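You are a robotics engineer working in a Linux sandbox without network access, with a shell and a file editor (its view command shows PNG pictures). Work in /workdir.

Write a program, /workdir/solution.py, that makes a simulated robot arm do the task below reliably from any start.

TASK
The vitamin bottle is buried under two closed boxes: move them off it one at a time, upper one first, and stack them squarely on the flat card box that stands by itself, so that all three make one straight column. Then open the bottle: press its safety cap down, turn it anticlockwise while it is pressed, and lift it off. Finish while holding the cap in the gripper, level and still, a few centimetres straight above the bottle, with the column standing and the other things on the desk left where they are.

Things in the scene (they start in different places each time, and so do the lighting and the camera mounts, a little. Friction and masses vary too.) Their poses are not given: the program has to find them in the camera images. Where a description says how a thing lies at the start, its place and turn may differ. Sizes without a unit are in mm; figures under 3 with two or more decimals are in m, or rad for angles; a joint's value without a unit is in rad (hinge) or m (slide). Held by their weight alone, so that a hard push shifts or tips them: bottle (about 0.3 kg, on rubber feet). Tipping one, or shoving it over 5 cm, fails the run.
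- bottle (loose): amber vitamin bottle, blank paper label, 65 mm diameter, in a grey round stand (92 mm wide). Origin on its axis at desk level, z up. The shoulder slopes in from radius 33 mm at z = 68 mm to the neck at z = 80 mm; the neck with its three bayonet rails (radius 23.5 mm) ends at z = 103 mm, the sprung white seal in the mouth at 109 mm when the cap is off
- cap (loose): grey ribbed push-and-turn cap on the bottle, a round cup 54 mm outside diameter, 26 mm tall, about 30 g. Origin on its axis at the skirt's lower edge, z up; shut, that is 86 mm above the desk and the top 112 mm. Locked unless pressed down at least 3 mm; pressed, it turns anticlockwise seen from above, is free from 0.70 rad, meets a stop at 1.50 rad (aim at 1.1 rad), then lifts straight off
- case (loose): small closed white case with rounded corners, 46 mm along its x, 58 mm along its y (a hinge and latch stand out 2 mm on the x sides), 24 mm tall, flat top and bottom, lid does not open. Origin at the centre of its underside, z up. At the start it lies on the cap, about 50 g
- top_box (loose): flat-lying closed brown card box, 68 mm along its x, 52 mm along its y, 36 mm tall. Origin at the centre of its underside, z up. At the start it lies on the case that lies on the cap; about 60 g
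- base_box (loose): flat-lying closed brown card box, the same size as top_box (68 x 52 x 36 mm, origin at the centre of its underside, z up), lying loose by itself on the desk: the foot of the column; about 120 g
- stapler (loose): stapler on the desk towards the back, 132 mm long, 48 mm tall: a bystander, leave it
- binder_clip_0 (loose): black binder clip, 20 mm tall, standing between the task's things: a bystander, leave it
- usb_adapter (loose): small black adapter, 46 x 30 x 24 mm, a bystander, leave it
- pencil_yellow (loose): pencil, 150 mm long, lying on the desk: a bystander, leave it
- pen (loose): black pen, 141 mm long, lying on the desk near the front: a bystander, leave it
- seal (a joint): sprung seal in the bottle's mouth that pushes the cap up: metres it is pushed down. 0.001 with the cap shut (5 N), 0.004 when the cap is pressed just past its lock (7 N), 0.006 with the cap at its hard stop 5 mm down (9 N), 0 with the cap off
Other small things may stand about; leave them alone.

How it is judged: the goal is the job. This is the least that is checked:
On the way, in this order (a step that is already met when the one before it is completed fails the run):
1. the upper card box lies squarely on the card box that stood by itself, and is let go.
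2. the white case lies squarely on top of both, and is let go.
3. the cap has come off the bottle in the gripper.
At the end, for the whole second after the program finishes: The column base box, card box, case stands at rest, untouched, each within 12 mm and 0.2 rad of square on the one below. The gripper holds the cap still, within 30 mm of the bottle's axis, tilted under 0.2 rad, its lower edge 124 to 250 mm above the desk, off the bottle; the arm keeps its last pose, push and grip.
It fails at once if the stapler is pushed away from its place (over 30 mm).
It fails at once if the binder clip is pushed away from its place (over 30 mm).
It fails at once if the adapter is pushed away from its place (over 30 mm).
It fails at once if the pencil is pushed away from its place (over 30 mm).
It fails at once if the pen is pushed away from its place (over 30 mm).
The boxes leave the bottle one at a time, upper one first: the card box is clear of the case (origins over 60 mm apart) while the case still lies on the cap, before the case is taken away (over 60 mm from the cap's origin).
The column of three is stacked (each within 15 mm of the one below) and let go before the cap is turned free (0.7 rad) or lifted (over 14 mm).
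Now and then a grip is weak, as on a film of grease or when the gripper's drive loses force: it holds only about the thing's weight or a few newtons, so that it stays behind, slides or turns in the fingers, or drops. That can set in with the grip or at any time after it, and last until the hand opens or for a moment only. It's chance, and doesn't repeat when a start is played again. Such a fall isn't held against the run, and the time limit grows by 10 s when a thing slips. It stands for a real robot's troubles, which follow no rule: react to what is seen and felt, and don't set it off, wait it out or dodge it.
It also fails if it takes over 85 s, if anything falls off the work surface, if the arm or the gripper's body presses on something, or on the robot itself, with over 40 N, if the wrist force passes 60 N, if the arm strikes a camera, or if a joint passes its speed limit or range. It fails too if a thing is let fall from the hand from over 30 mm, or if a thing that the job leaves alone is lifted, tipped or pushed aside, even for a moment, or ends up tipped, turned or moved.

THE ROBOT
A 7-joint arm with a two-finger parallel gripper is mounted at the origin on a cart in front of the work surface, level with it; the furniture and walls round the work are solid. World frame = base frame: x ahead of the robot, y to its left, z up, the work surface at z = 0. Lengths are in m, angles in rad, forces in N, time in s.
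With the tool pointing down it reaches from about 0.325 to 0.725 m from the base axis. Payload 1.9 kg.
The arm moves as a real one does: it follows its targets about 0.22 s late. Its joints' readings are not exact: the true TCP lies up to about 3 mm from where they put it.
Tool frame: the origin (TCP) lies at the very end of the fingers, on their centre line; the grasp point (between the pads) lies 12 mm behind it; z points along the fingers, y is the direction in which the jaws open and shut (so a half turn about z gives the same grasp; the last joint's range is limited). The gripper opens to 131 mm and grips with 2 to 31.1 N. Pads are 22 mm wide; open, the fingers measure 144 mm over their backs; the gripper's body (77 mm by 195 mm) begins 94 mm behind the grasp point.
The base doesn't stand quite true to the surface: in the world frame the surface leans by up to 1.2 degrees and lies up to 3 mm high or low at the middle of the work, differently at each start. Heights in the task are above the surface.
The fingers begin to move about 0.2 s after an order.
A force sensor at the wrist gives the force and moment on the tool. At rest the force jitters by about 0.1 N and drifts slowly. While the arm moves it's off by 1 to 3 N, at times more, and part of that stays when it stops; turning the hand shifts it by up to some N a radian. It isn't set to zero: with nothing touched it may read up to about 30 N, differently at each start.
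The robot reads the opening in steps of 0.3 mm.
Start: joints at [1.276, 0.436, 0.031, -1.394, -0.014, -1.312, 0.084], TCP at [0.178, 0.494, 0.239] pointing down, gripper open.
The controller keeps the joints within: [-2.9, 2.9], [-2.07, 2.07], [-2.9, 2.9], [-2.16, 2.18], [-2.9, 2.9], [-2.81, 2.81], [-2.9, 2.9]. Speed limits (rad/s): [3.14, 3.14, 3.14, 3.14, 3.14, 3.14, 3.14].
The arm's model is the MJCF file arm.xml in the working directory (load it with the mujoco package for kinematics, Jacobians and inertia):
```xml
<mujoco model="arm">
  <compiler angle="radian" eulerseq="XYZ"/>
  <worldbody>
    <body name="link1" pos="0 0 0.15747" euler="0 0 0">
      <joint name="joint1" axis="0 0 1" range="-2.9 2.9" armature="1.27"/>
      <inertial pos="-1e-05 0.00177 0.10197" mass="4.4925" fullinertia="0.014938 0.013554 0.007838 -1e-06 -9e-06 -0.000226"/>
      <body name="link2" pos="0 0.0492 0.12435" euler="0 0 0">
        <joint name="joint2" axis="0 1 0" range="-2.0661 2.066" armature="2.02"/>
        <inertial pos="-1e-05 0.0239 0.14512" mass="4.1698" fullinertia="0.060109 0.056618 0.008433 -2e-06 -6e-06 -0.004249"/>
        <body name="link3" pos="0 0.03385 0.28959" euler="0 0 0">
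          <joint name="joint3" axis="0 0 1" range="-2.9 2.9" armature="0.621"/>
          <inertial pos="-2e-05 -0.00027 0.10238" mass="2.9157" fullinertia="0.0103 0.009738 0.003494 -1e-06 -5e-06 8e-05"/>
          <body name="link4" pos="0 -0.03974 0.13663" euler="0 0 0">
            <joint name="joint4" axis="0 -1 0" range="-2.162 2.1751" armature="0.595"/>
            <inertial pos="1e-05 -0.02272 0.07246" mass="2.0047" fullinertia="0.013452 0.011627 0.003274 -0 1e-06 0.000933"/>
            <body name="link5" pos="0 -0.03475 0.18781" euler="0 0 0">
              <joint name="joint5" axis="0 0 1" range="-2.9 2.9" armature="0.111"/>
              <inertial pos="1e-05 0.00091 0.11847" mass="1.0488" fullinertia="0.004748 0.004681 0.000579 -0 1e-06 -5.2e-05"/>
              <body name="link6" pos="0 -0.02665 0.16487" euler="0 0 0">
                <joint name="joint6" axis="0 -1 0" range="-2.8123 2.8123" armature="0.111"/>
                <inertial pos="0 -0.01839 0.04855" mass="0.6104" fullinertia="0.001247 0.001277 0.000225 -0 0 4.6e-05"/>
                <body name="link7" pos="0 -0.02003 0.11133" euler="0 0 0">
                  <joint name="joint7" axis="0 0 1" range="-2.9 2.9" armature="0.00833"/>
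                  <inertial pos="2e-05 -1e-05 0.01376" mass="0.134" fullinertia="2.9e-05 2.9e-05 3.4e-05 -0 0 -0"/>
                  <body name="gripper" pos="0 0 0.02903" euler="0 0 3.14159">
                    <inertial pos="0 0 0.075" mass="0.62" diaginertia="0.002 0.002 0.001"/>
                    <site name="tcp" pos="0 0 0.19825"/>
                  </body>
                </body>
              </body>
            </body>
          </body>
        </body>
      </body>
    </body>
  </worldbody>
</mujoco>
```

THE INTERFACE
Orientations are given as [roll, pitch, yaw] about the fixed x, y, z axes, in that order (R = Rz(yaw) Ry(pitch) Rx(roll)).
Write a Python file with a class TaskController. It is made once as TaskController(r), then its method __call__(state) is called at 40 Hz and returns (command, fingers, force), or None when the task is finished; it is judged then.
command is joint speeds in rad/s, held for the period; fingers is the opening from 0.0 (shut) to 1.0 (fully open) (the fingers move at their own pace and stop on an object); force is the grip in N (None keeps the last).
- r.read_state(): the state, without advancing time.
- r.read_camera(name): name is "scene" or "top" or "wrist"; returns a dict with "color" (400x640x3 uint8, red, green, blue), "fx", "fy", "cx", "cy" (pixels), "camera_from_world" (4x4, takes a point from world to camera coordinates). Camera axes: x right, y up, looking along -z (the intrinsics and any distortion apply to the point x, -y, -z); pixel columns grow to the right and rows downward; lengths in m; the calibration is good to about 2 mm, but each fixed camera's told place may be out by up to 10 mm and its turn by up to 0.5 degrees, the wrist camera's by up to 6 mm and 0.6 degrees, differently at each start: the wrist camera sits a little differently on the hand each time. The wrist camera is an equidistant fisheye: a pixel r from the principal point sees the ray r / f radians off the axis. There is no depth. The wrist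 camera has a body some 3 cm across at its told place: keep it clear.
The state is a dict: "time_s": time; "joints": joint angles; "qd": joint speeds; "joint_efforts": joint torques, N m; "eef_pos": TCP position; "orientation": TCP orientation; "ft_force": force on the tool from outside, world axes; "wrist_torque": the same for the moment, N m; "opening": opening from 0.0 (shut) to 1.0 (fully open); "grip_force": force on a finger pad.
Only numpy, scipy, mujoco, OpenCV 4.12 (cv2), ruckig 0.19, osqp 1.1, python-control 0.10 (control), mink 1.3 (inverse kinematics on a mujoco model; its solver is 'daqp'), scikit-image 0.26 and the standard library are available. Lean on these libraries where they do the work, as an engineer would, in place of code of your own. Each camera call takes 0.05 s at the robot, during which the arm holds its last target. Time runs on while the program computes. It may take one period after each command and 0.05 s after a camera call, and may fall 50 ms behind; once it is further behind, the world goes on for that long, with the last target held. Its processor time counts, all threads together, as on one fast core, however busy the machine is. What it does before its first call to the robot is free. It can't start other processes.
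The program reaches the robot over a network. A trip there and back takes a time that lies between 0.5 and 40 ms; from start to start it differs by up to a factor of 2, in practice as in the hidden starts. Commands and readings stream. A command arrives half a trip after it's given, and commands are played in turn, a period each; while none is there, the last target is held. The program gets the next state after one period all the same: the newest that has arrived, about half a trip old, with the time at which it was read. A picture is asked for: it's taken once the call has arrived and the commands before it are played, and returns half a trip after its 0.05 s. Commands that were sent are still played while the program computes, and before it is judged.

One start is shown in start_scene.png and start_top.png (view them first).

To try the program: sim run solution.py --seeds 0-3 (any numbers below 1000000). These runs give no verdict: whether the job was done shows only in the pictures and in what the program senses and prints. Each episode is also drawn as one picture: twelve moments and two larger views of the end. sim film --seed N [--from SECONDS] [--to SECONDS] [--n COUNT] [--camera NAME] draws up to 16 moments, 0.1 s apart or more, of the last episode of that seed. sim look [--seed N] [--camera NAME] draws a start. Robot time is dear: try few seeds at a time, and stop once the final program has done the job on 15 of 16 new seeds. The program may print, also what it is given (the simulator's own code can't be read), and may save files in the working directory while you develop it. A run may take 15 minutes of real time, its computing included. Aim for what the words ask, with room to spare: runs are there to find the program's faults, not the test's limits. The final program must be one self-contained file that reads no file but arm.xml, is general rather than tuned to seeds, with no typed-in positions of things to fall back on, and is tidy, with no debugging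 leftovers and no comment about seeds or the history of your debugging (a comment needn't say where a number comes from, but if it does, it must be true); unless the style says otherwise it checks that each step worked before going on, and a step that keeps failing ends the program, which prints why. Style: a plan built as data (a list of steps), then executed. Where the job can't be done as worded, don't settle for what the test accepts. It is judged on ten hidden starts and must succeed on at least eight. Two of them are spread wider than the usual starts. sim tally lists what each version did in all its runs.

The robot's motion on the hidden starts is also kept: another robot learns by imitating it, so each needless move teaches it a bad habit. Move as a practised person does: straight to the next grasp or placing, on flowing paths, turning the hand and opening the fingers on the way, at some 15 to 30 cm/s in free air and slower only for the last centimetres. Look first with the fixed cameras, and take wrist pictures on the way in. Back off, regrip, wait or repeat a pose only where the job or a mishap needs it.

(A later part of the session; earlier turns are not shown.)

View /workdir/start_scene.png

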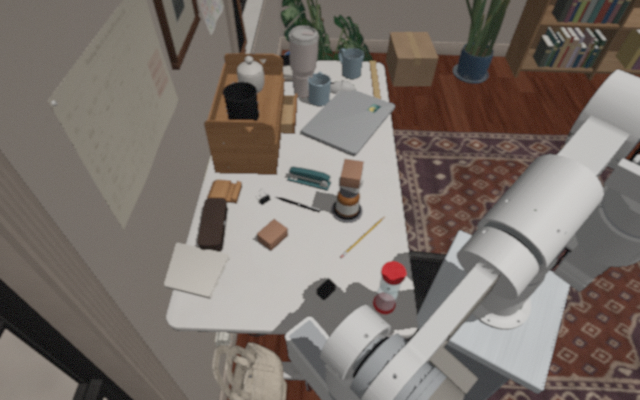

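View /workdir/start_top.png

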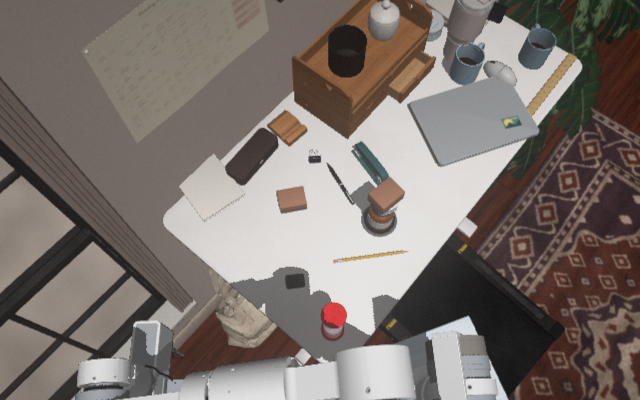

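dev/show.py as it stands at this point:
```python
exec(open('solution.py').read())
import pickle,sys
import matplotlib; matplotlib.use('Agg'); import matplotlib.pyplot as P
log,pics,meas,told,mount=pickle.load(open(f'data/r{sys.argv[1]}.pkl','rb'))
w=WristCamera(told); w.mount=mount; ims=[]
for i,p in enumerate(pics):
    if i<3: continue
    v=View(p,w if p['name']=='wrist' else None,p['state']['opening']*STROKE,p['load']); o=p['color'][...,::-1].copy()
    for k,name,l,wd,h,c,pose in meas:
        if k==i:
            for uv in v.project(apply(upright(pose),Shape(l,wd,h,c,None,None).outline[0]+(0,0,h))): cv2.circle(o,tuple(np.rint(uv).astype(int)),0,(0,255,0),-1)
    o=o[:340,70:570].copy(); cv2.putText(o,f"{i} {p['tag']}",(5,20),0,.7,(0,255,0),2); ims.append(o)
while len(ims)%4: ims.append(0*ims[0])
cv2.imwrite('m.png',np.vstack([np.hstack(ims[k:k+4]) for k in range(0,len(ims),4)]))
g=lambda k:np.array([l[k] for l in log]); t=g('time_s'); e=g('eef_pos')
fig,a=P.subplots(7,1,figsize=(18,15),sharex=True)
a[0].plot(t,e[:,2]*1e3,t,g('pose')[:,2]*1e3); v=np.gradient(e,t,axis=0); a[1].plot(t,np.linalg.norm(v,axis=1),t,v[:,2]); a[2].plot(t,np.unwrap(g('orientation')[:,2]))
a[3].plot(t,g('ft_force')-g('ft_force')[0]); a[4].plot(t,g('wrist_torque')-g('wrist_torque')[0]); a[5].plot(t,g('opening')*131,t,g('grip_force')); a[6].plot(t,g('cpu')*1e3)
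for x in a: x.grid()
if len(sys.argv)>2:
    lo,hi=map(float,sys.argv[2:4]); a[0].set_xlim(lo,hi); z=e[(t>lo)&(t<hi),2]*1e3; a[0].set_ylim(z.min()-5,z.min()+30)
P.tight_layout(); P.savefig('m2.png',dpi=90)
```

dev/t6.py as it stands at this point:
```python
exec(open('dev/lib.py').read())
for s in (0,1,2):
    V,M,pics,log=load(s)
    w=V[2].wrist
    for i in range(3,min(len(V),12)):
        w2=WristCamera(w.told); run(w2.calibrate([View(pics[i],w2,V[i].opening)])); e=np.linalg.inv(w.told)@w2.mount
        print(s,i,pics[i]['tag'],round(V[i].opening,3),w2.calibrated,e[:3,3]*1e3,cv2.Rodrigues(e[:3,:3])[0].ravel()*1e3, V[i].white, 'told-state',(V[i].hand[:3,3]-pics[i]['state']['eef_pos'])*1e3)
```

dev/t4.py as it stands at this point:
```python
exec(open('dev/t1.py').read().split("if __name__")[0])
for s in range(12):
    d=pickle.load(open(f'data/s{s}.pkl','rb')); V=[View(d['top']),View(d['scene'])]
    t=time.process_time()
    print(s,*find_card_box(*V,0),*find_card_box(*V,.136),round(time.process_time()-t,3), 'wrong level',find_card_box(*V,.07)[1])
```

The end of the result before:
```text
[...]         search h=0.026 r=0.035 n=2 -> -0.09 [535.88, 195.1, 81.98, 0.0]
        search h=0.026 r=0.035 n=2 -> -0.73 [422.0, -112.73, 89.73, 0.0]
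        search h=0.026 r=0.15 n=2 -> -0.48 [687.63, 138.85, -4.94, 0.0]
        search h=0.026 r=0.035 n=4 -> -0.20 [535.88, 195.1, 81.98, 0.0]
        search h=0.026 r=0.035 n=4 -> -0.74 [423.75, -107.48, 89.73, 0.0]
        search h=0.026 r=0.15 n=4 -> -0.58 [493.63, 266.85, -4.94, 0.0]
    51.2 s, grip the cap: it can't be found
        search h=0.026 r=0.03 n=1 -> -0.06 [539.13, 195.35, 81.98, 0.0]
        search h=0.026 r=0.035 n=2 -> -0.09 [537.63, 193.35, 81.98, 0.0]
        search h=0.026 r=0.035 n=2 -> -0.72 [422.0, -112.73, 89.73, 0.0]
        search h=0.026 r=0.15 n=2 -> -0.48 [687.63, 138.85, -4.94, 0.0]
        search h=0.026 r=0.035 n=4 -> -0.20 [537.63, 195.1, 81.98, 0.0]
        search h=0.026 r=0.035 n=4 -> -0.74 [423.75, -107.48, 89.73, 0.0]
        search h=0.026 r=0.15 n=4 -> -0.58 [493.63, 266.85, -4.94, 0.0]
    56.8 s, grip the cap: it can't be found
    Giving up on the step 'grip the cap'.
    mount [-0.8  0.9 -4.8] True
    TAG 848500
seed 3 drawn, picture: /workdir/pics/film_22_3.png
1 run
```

```bash
cd /workdir; sed -i 's/    if i<3: continue/    if i<3 or i>22: continue/' dev/show.py; python dev/show.py 0; cp m.png m3.png; python dev/show.py 3
```

View /workdir/m3.png

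View /workdir/m.png

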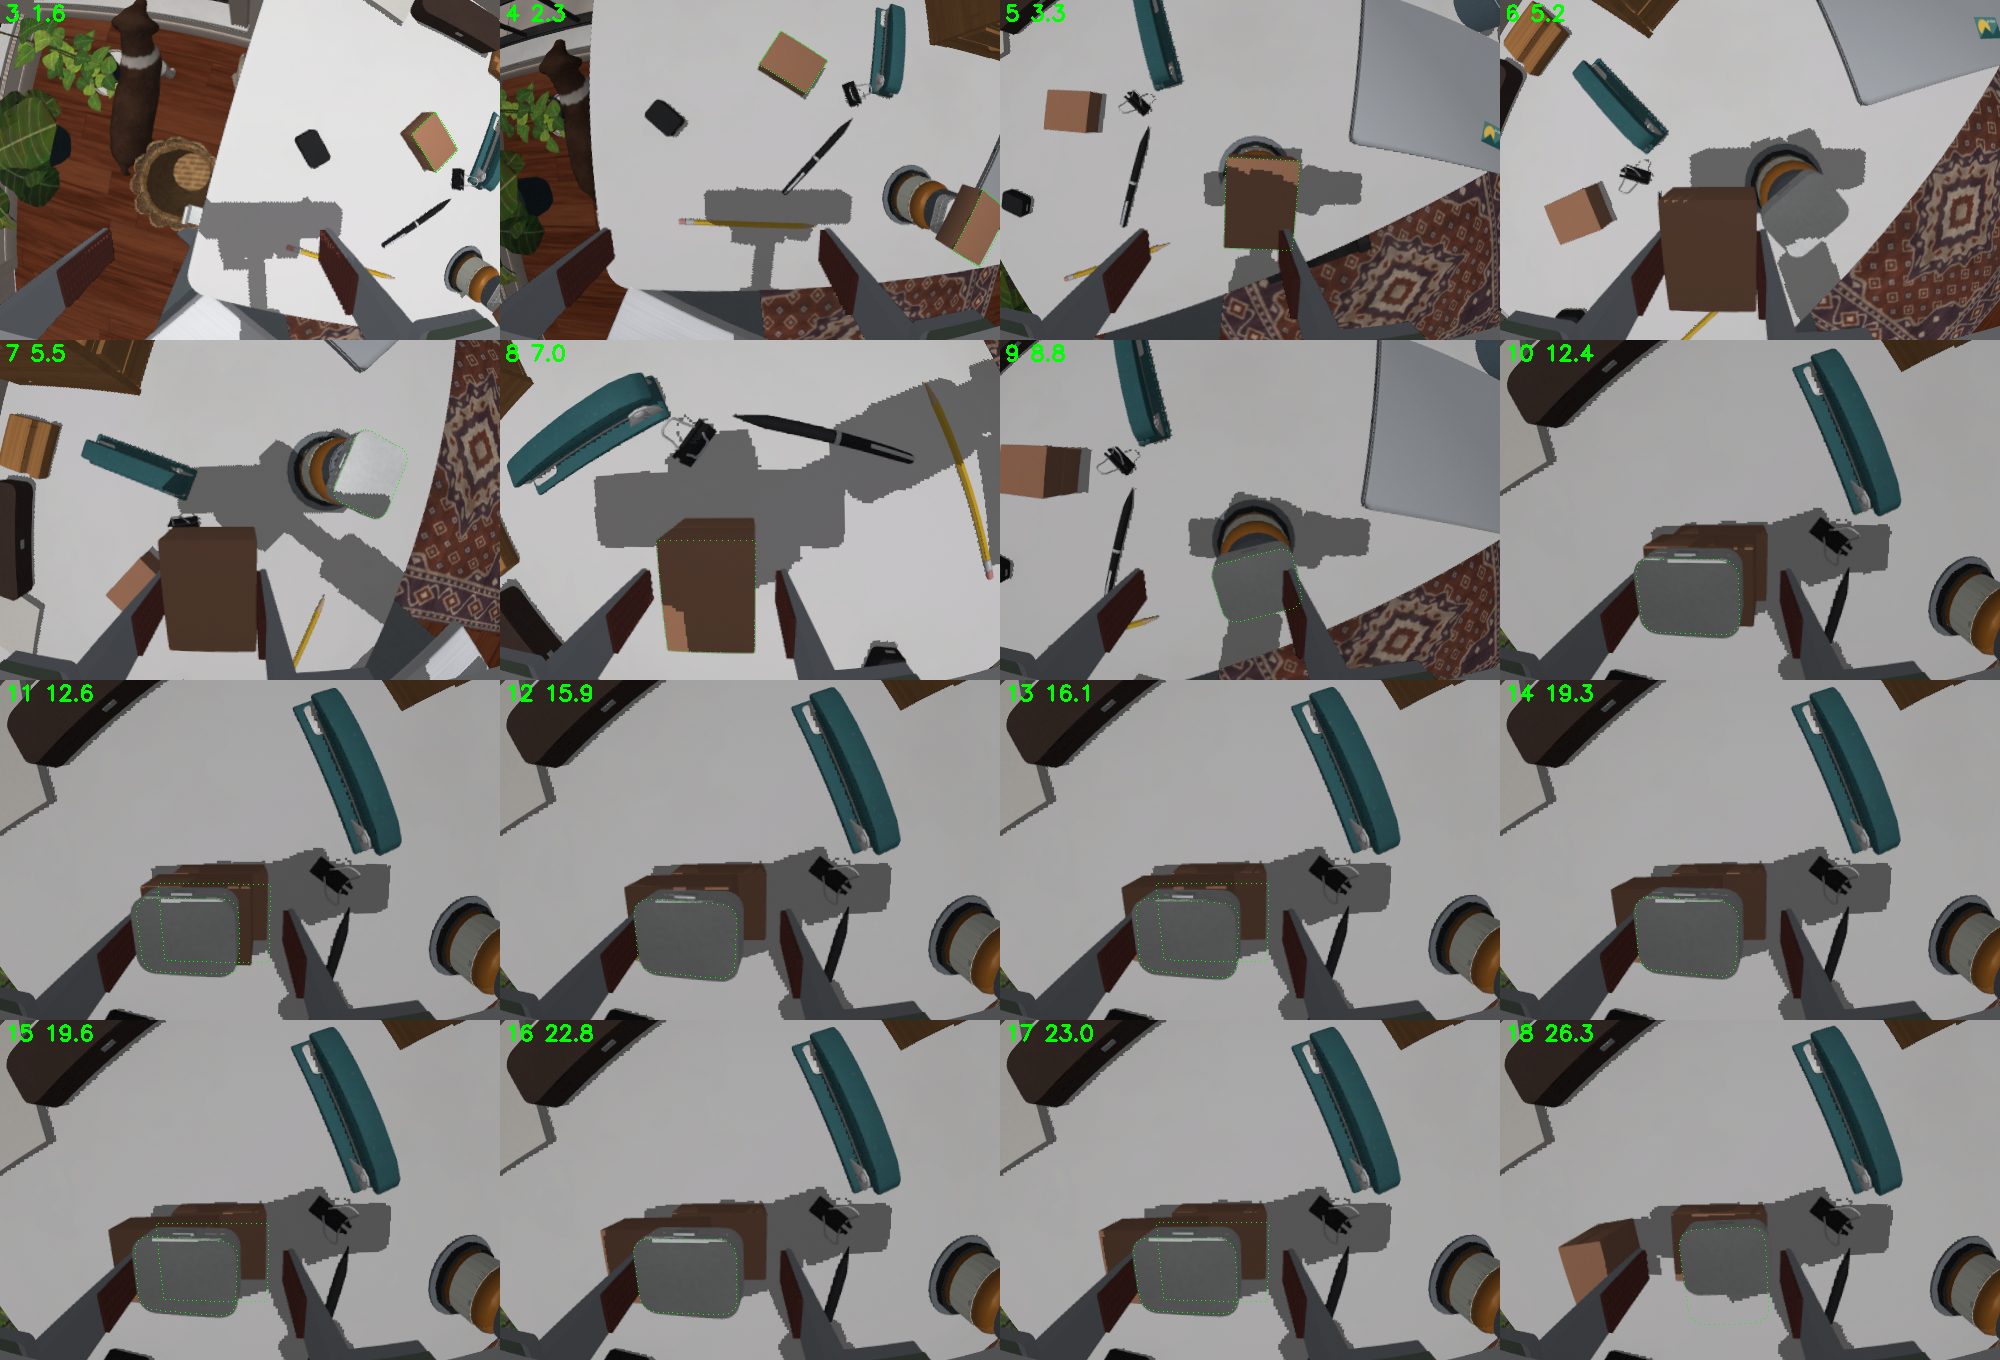

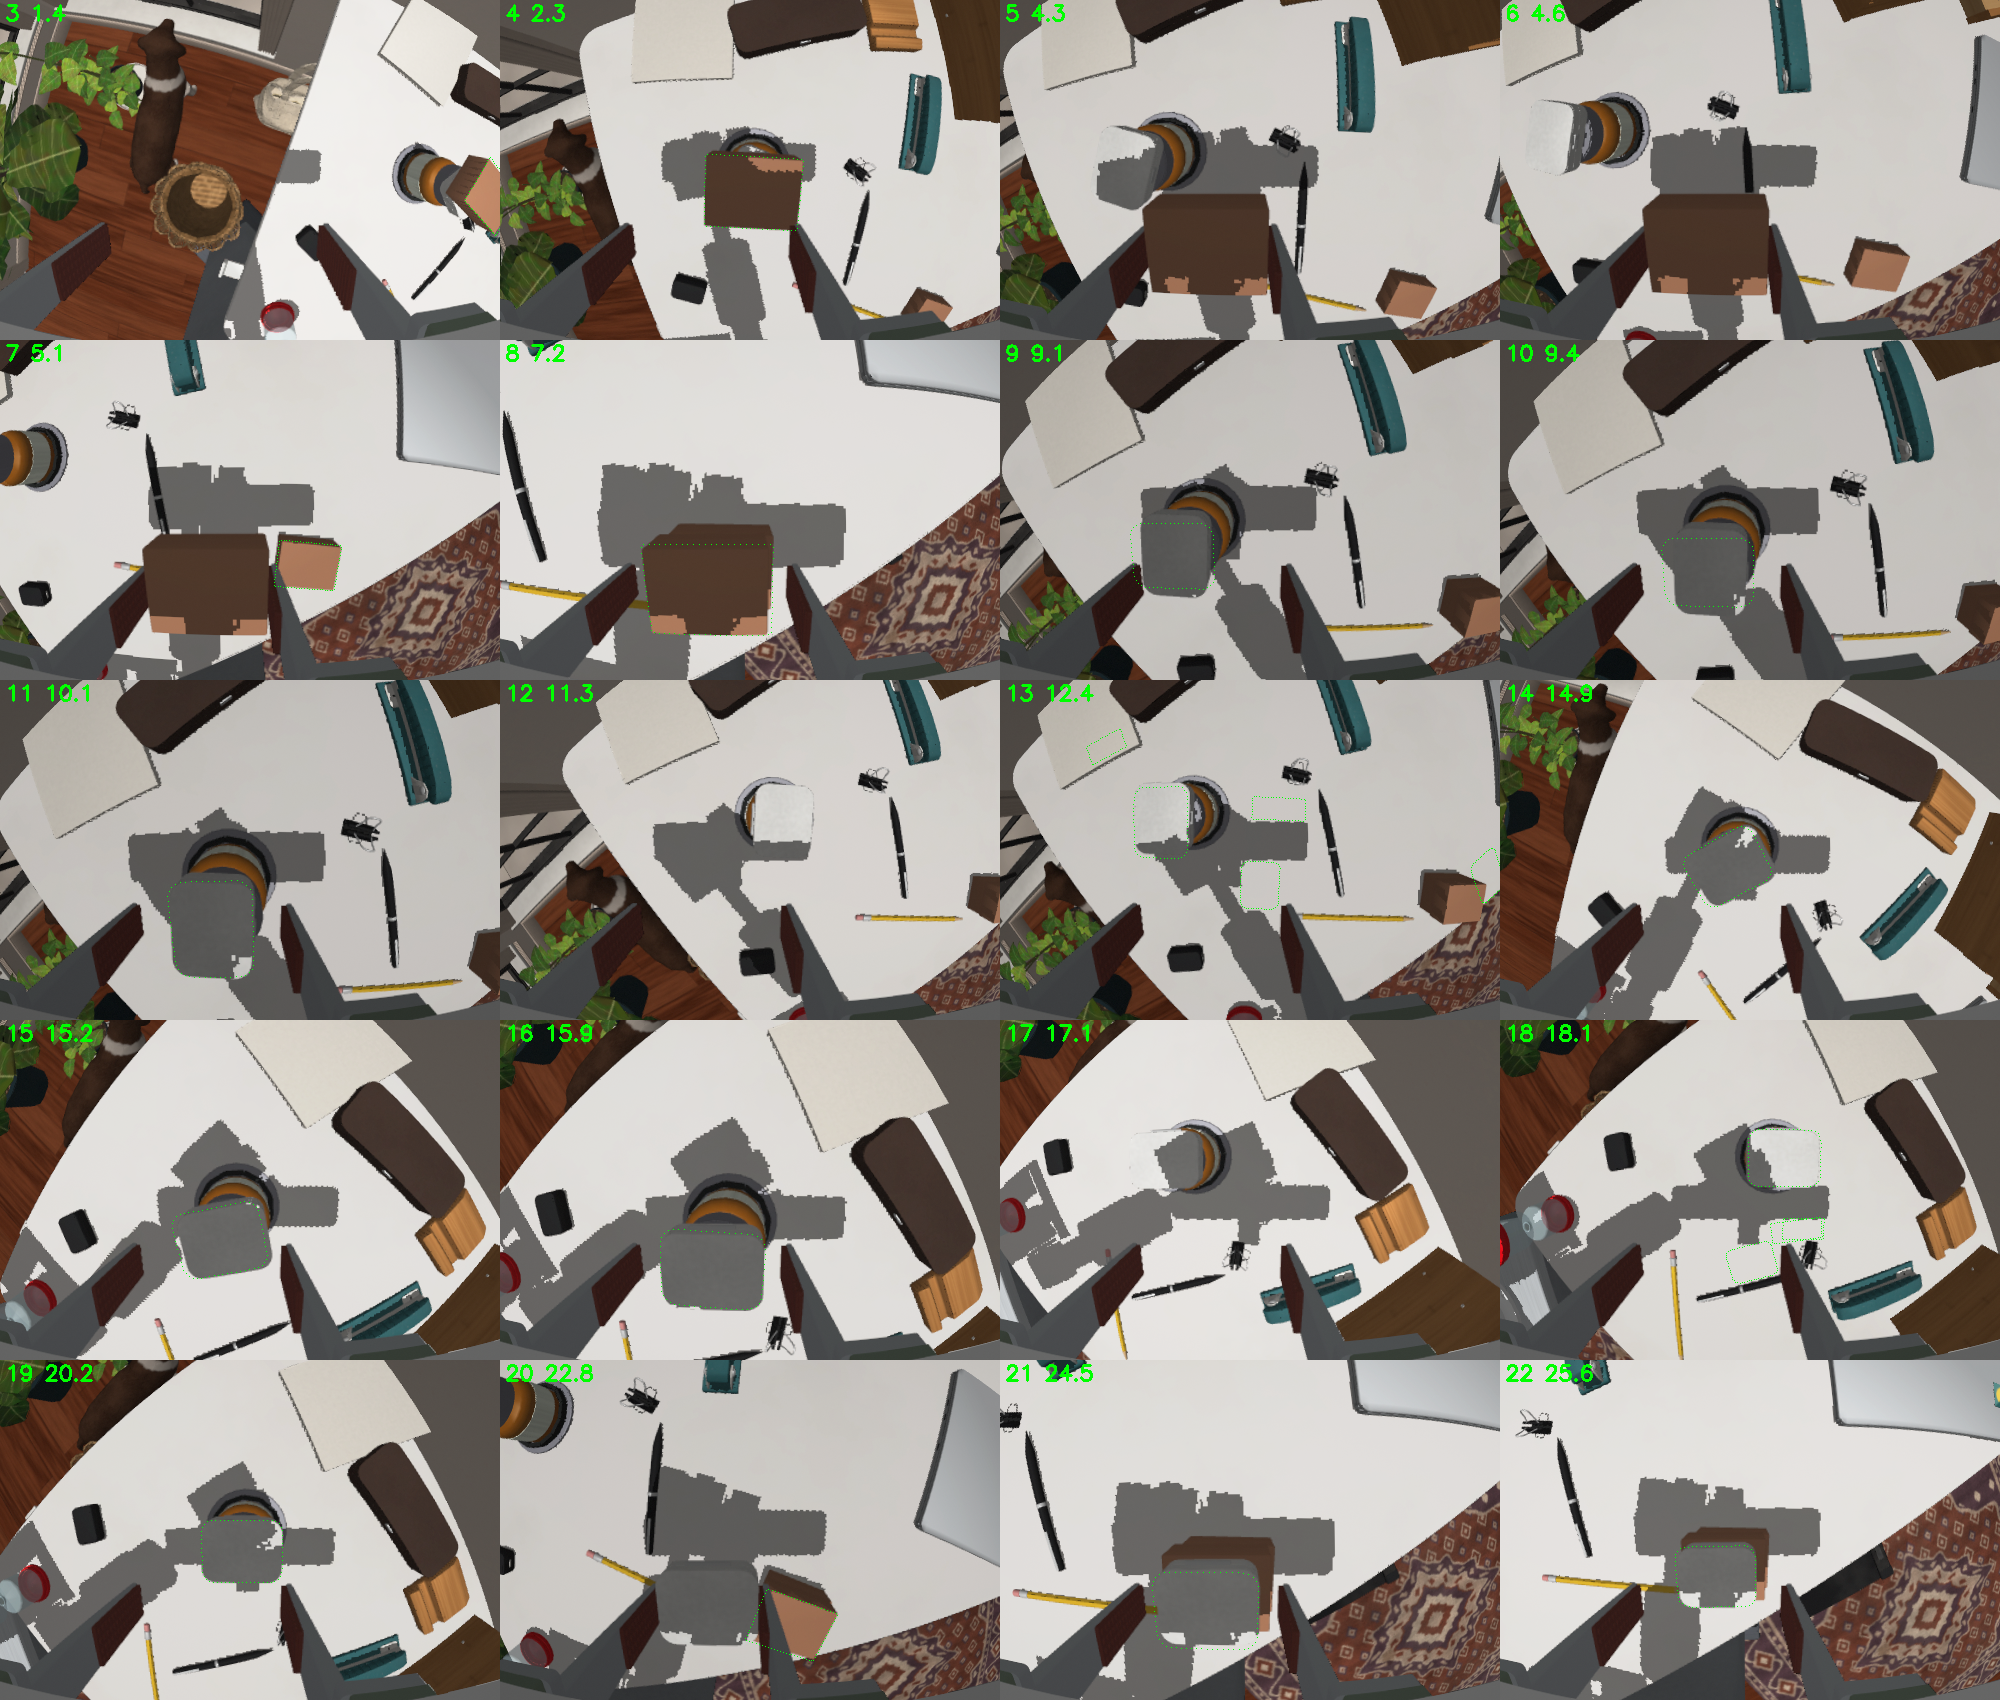

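```bash
cd /workdir; cp data/r0.pkl data/r900.pkl; cp data/r3.pkl data/r903.pkl; cp data/r1.pkl data/r901.pkl; cp data/r2.pkl data/r902.pkl; cp data/r4.pkl data/r904.pkl; cat > dev/t11.py <<'E'
exec(open('dev/lib.py').read())
for s in (900,901,902,903,904):
    V,M,pics,log=load(s)
    for name,sh in (('cap',CAP),('case',CASE)):
        ms=[m for m in M if m[1]==name]
        for m in ms[:1]+ms[-2:]:
            v=V[m[0]]; g=plane_grid(m[-1],m[-1][2]+sh.height,.014,.002); rgb=v.colours(v.project(g.reshape(-1,3))[None])[0]
            k=np.argsort(rgb.sum(1)); print(s,name,m[0],rgb[k[10:40]].mean(0).round(),rgb[k[-30:]].mean(0).round())
V,M,pics,log=load(900)
for l in log:
    if 11.3<l['time_s']<12.4: print(round(l['time_s'],2),round(l['eef_pos'][2]*1e3,1),(l['ft_force']-log[400]['ft_force']).round(1),round(l['grip_force'],1),round(l['opening']*131,1))
E=[]
for s in range(12):
    d=pickle.load(open(f'data/s{s}.pkl','rb')); w=WristCamera(V[2].wrist.told); run(w.calibrate([View(d['wrist'],w,.131)])); e=(np.linalg.inv(w.told)@w.mount)[:3,3]*1e3; print(s,w.calibrated,e); E.append(e)
print(np.mean(E,0))
E
python dev/t11.py
```

```text
900 case 7 [189. 191. 192.] [205. 208. 209.]
900 case 17 [96. 97. 98.] [102. 103. 104.]
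900 case 18 [96. 97. 97.] [201. 200. 200.]
901 cap 11 [57. 61. 66.] [105. 112. 121.]
901 cap 12 [60. 64. 68.] [106. 112. 121.]
901 cap 13 [59. 62. 66.] [108. 114. 124.]
901 case 7 [107. 108. 108.] [204. 206. 206.]
901 case 9 [107. 109. 109.] [208. 211. 211.]
901 case 10 [107. 108. 109.] [207. 209. 210.]
902 cap 12 [68. 69. 72.] [113. 116. 121.]
902 cap 12 [68. 69. 72.] [113. 116. 121.]
902 cap 13 [69. 71. 74.] [144. 148. 153.]
902 case 8 [181. 183. 183.] [197. 200. 200.]
902 case 10 [192. 194. 195.] [208. 211. 211.]
902 case 11 [192. 193. 194.] [203. 204. 206.]
903 cap 28 [52. 52. 56.] [53. 54. 59.]
903 cap 28 [52. 52. 56.] [53. 54. 59.]
903 cap 29 [52. 53. 56.] [53. 54. 58.]
903 case 7 [191. 191. 192.] [199. 201. 201.]
903 case 25 [95. 95. 95.] [98. 98. 98.]
903 case 27 [90. 90. 90.] [93. 93. 93.]
904 cap 10 [126. 126. 133.] [132. 133. 140.]
904 cap 11 [111. 112. 117.] [117. 118. 123.]
904 cap 12 [61. 61. 64.] [71. 72. 75.]
904 case 7 [199. 199. 200.] [200. 200. 201.]
904 case 8 [117. 116. 112.] [165. 163. 159.]
904 case 9 [115. 113. 110.] [129. 127. 123.]
11.32 103.8 [-0.9  0.4 -1.2] 16.0 57.8
11.34 100.5 [-1.   1.3 -1.6] 16.0 57.8
11.37 97.4 [-1.1  0.5 -1.4] 16.0 57.8
11.39 94.6 [-0.7  0.8 -1.5] 16.0 57.8
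11.42 92.2 [-0.4  0.2 -2.2] 16.0 57.8
11.44 90.1 [-0.5  0.4 -2.1] 16.0 57.8
11.47 88.2 [-0.8  0.6 -2.1] 16.0 57.8
11.49 86.6 [-0.9  0.9 -2.1] 16.0 57.8
11.52 85.2 [-0.7  0.6 -1.6] 16.0 57.8
11.54 84.0 [-0.5  0.5 -1.5] 16.0 57.8
11.57 82.9 [-0.7  0.8 -1.4] 16.0 57.8
11.59 82.1 [-0.7  0.8 -0.9] 16.0 57.8
11.62 81.3 [-0.9  0.4 -1. ] 16.0 57.8
11.64 80.6 [-0.9  0.3 -0.5] 16.0 57.8
11.67 79.9 [-0.8  0.2 -0.9] 16.0 57.8
11.69 79.3 [-0.8  0.2 -0.7] 16.0 57.8
11.72 78.7 [-0.5  0.3 -1. ] 16.0 57.8
11.74 78.1 [-0.4  0.  -1. ] 16.0 57.8
11.77 77.5 [-0.7  0.2 -1.1] 16.0 57.8
11.79 77.0 [-0.5  0.4 -1.3] 16.0 57.8
11.82 76.4 [-0.6  0.4 -1.2] 16.0 57.8
11.84 75.9 [-0.6  0.2 -1.1] 16.0 57.8
11.87 75.4 [-0.9  0.4 -1.3] 16.0 57.8
11.89 74.9 [-0.2  0.1 -0.9] 16.0 57.8
11.92 74.5 [-0.4  0.4  1. ] 16.0 57.8
11.94 74.3 [-0.5  0.6  0.9] 16.0 57.8
11.97 74.1 [-0.7  0.5  0.9] 16.0 57.8
11.99 73.7 [-0.6  0.3  1.1] 16.0 57.8
12.02 73.3 [-1.2  0.3  6.7] 16.9 57.8
12.04 73.4 [-1.4  0.3  5.2] 17.0 57.8
12.07 73.4 [-1.7  0.   5.8] 17.0 57.8
12.09 73.3 [-2.3  0.4  8.4] 17.1 57.8
12.12 73.3 [-2.5  0.3  8.8] 17.1 57.8
12.14 73.4 [-2.5  0.3  8.2] 17.1 57.8
12.17 73.3 [-2.6  0.3  8.4] 17.2 57.8
12.19 73.3 [-2.5  0.3  8.5] 17.2 57.8
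12.22 73.4 [-2.4  0.4  7.8] 17.1 57.8
12.24 73.3 [-1.8  0.4  3.9] 1.8 58.1
12.27 73.2 [-2.1 -0.8  7. ] 3.4 60.3
12.29 73.1 [-0.4 -0.5  3.9] 2.0 63.7
12.32 73.0 [-0.7 -0.5  3.5] 1.8 68.1
12.34 72.9 [-0.5 -0.7  2.6] 1.4 72.8
12.37 72.6 [-0.4  0.3  0. ] 0.2 77.5
12.39 72.4 [-1.5  0.1  1.9] 1.2 80.9
0 True [-2.2201  4.0408 -3.1478]
1 True [ 3.3629  3.1048 -2.3154]
2 True [-1.1794  4.038  -0.0154]
3 True [-0.6774  0.9238 -4.679 ]
4 True [-0.4031 -1.3537  1.8625]
5 True [-1.7421 -3.9166 -0.8552]
6 True [-2.2717  1.9082 -6.2469]
7 True [ 1.1637  1.3662 -3.1521]
8 True [ 1.5991  2.1145 -2.701 ]
9 True [-2.6305  0.9881 -3.6397]
10 True [3.1014 3.1219 1.5424]
11 True [-1.8315  3.9336  1.3054]
[-0.3107  1.6891 -1.8368]
```

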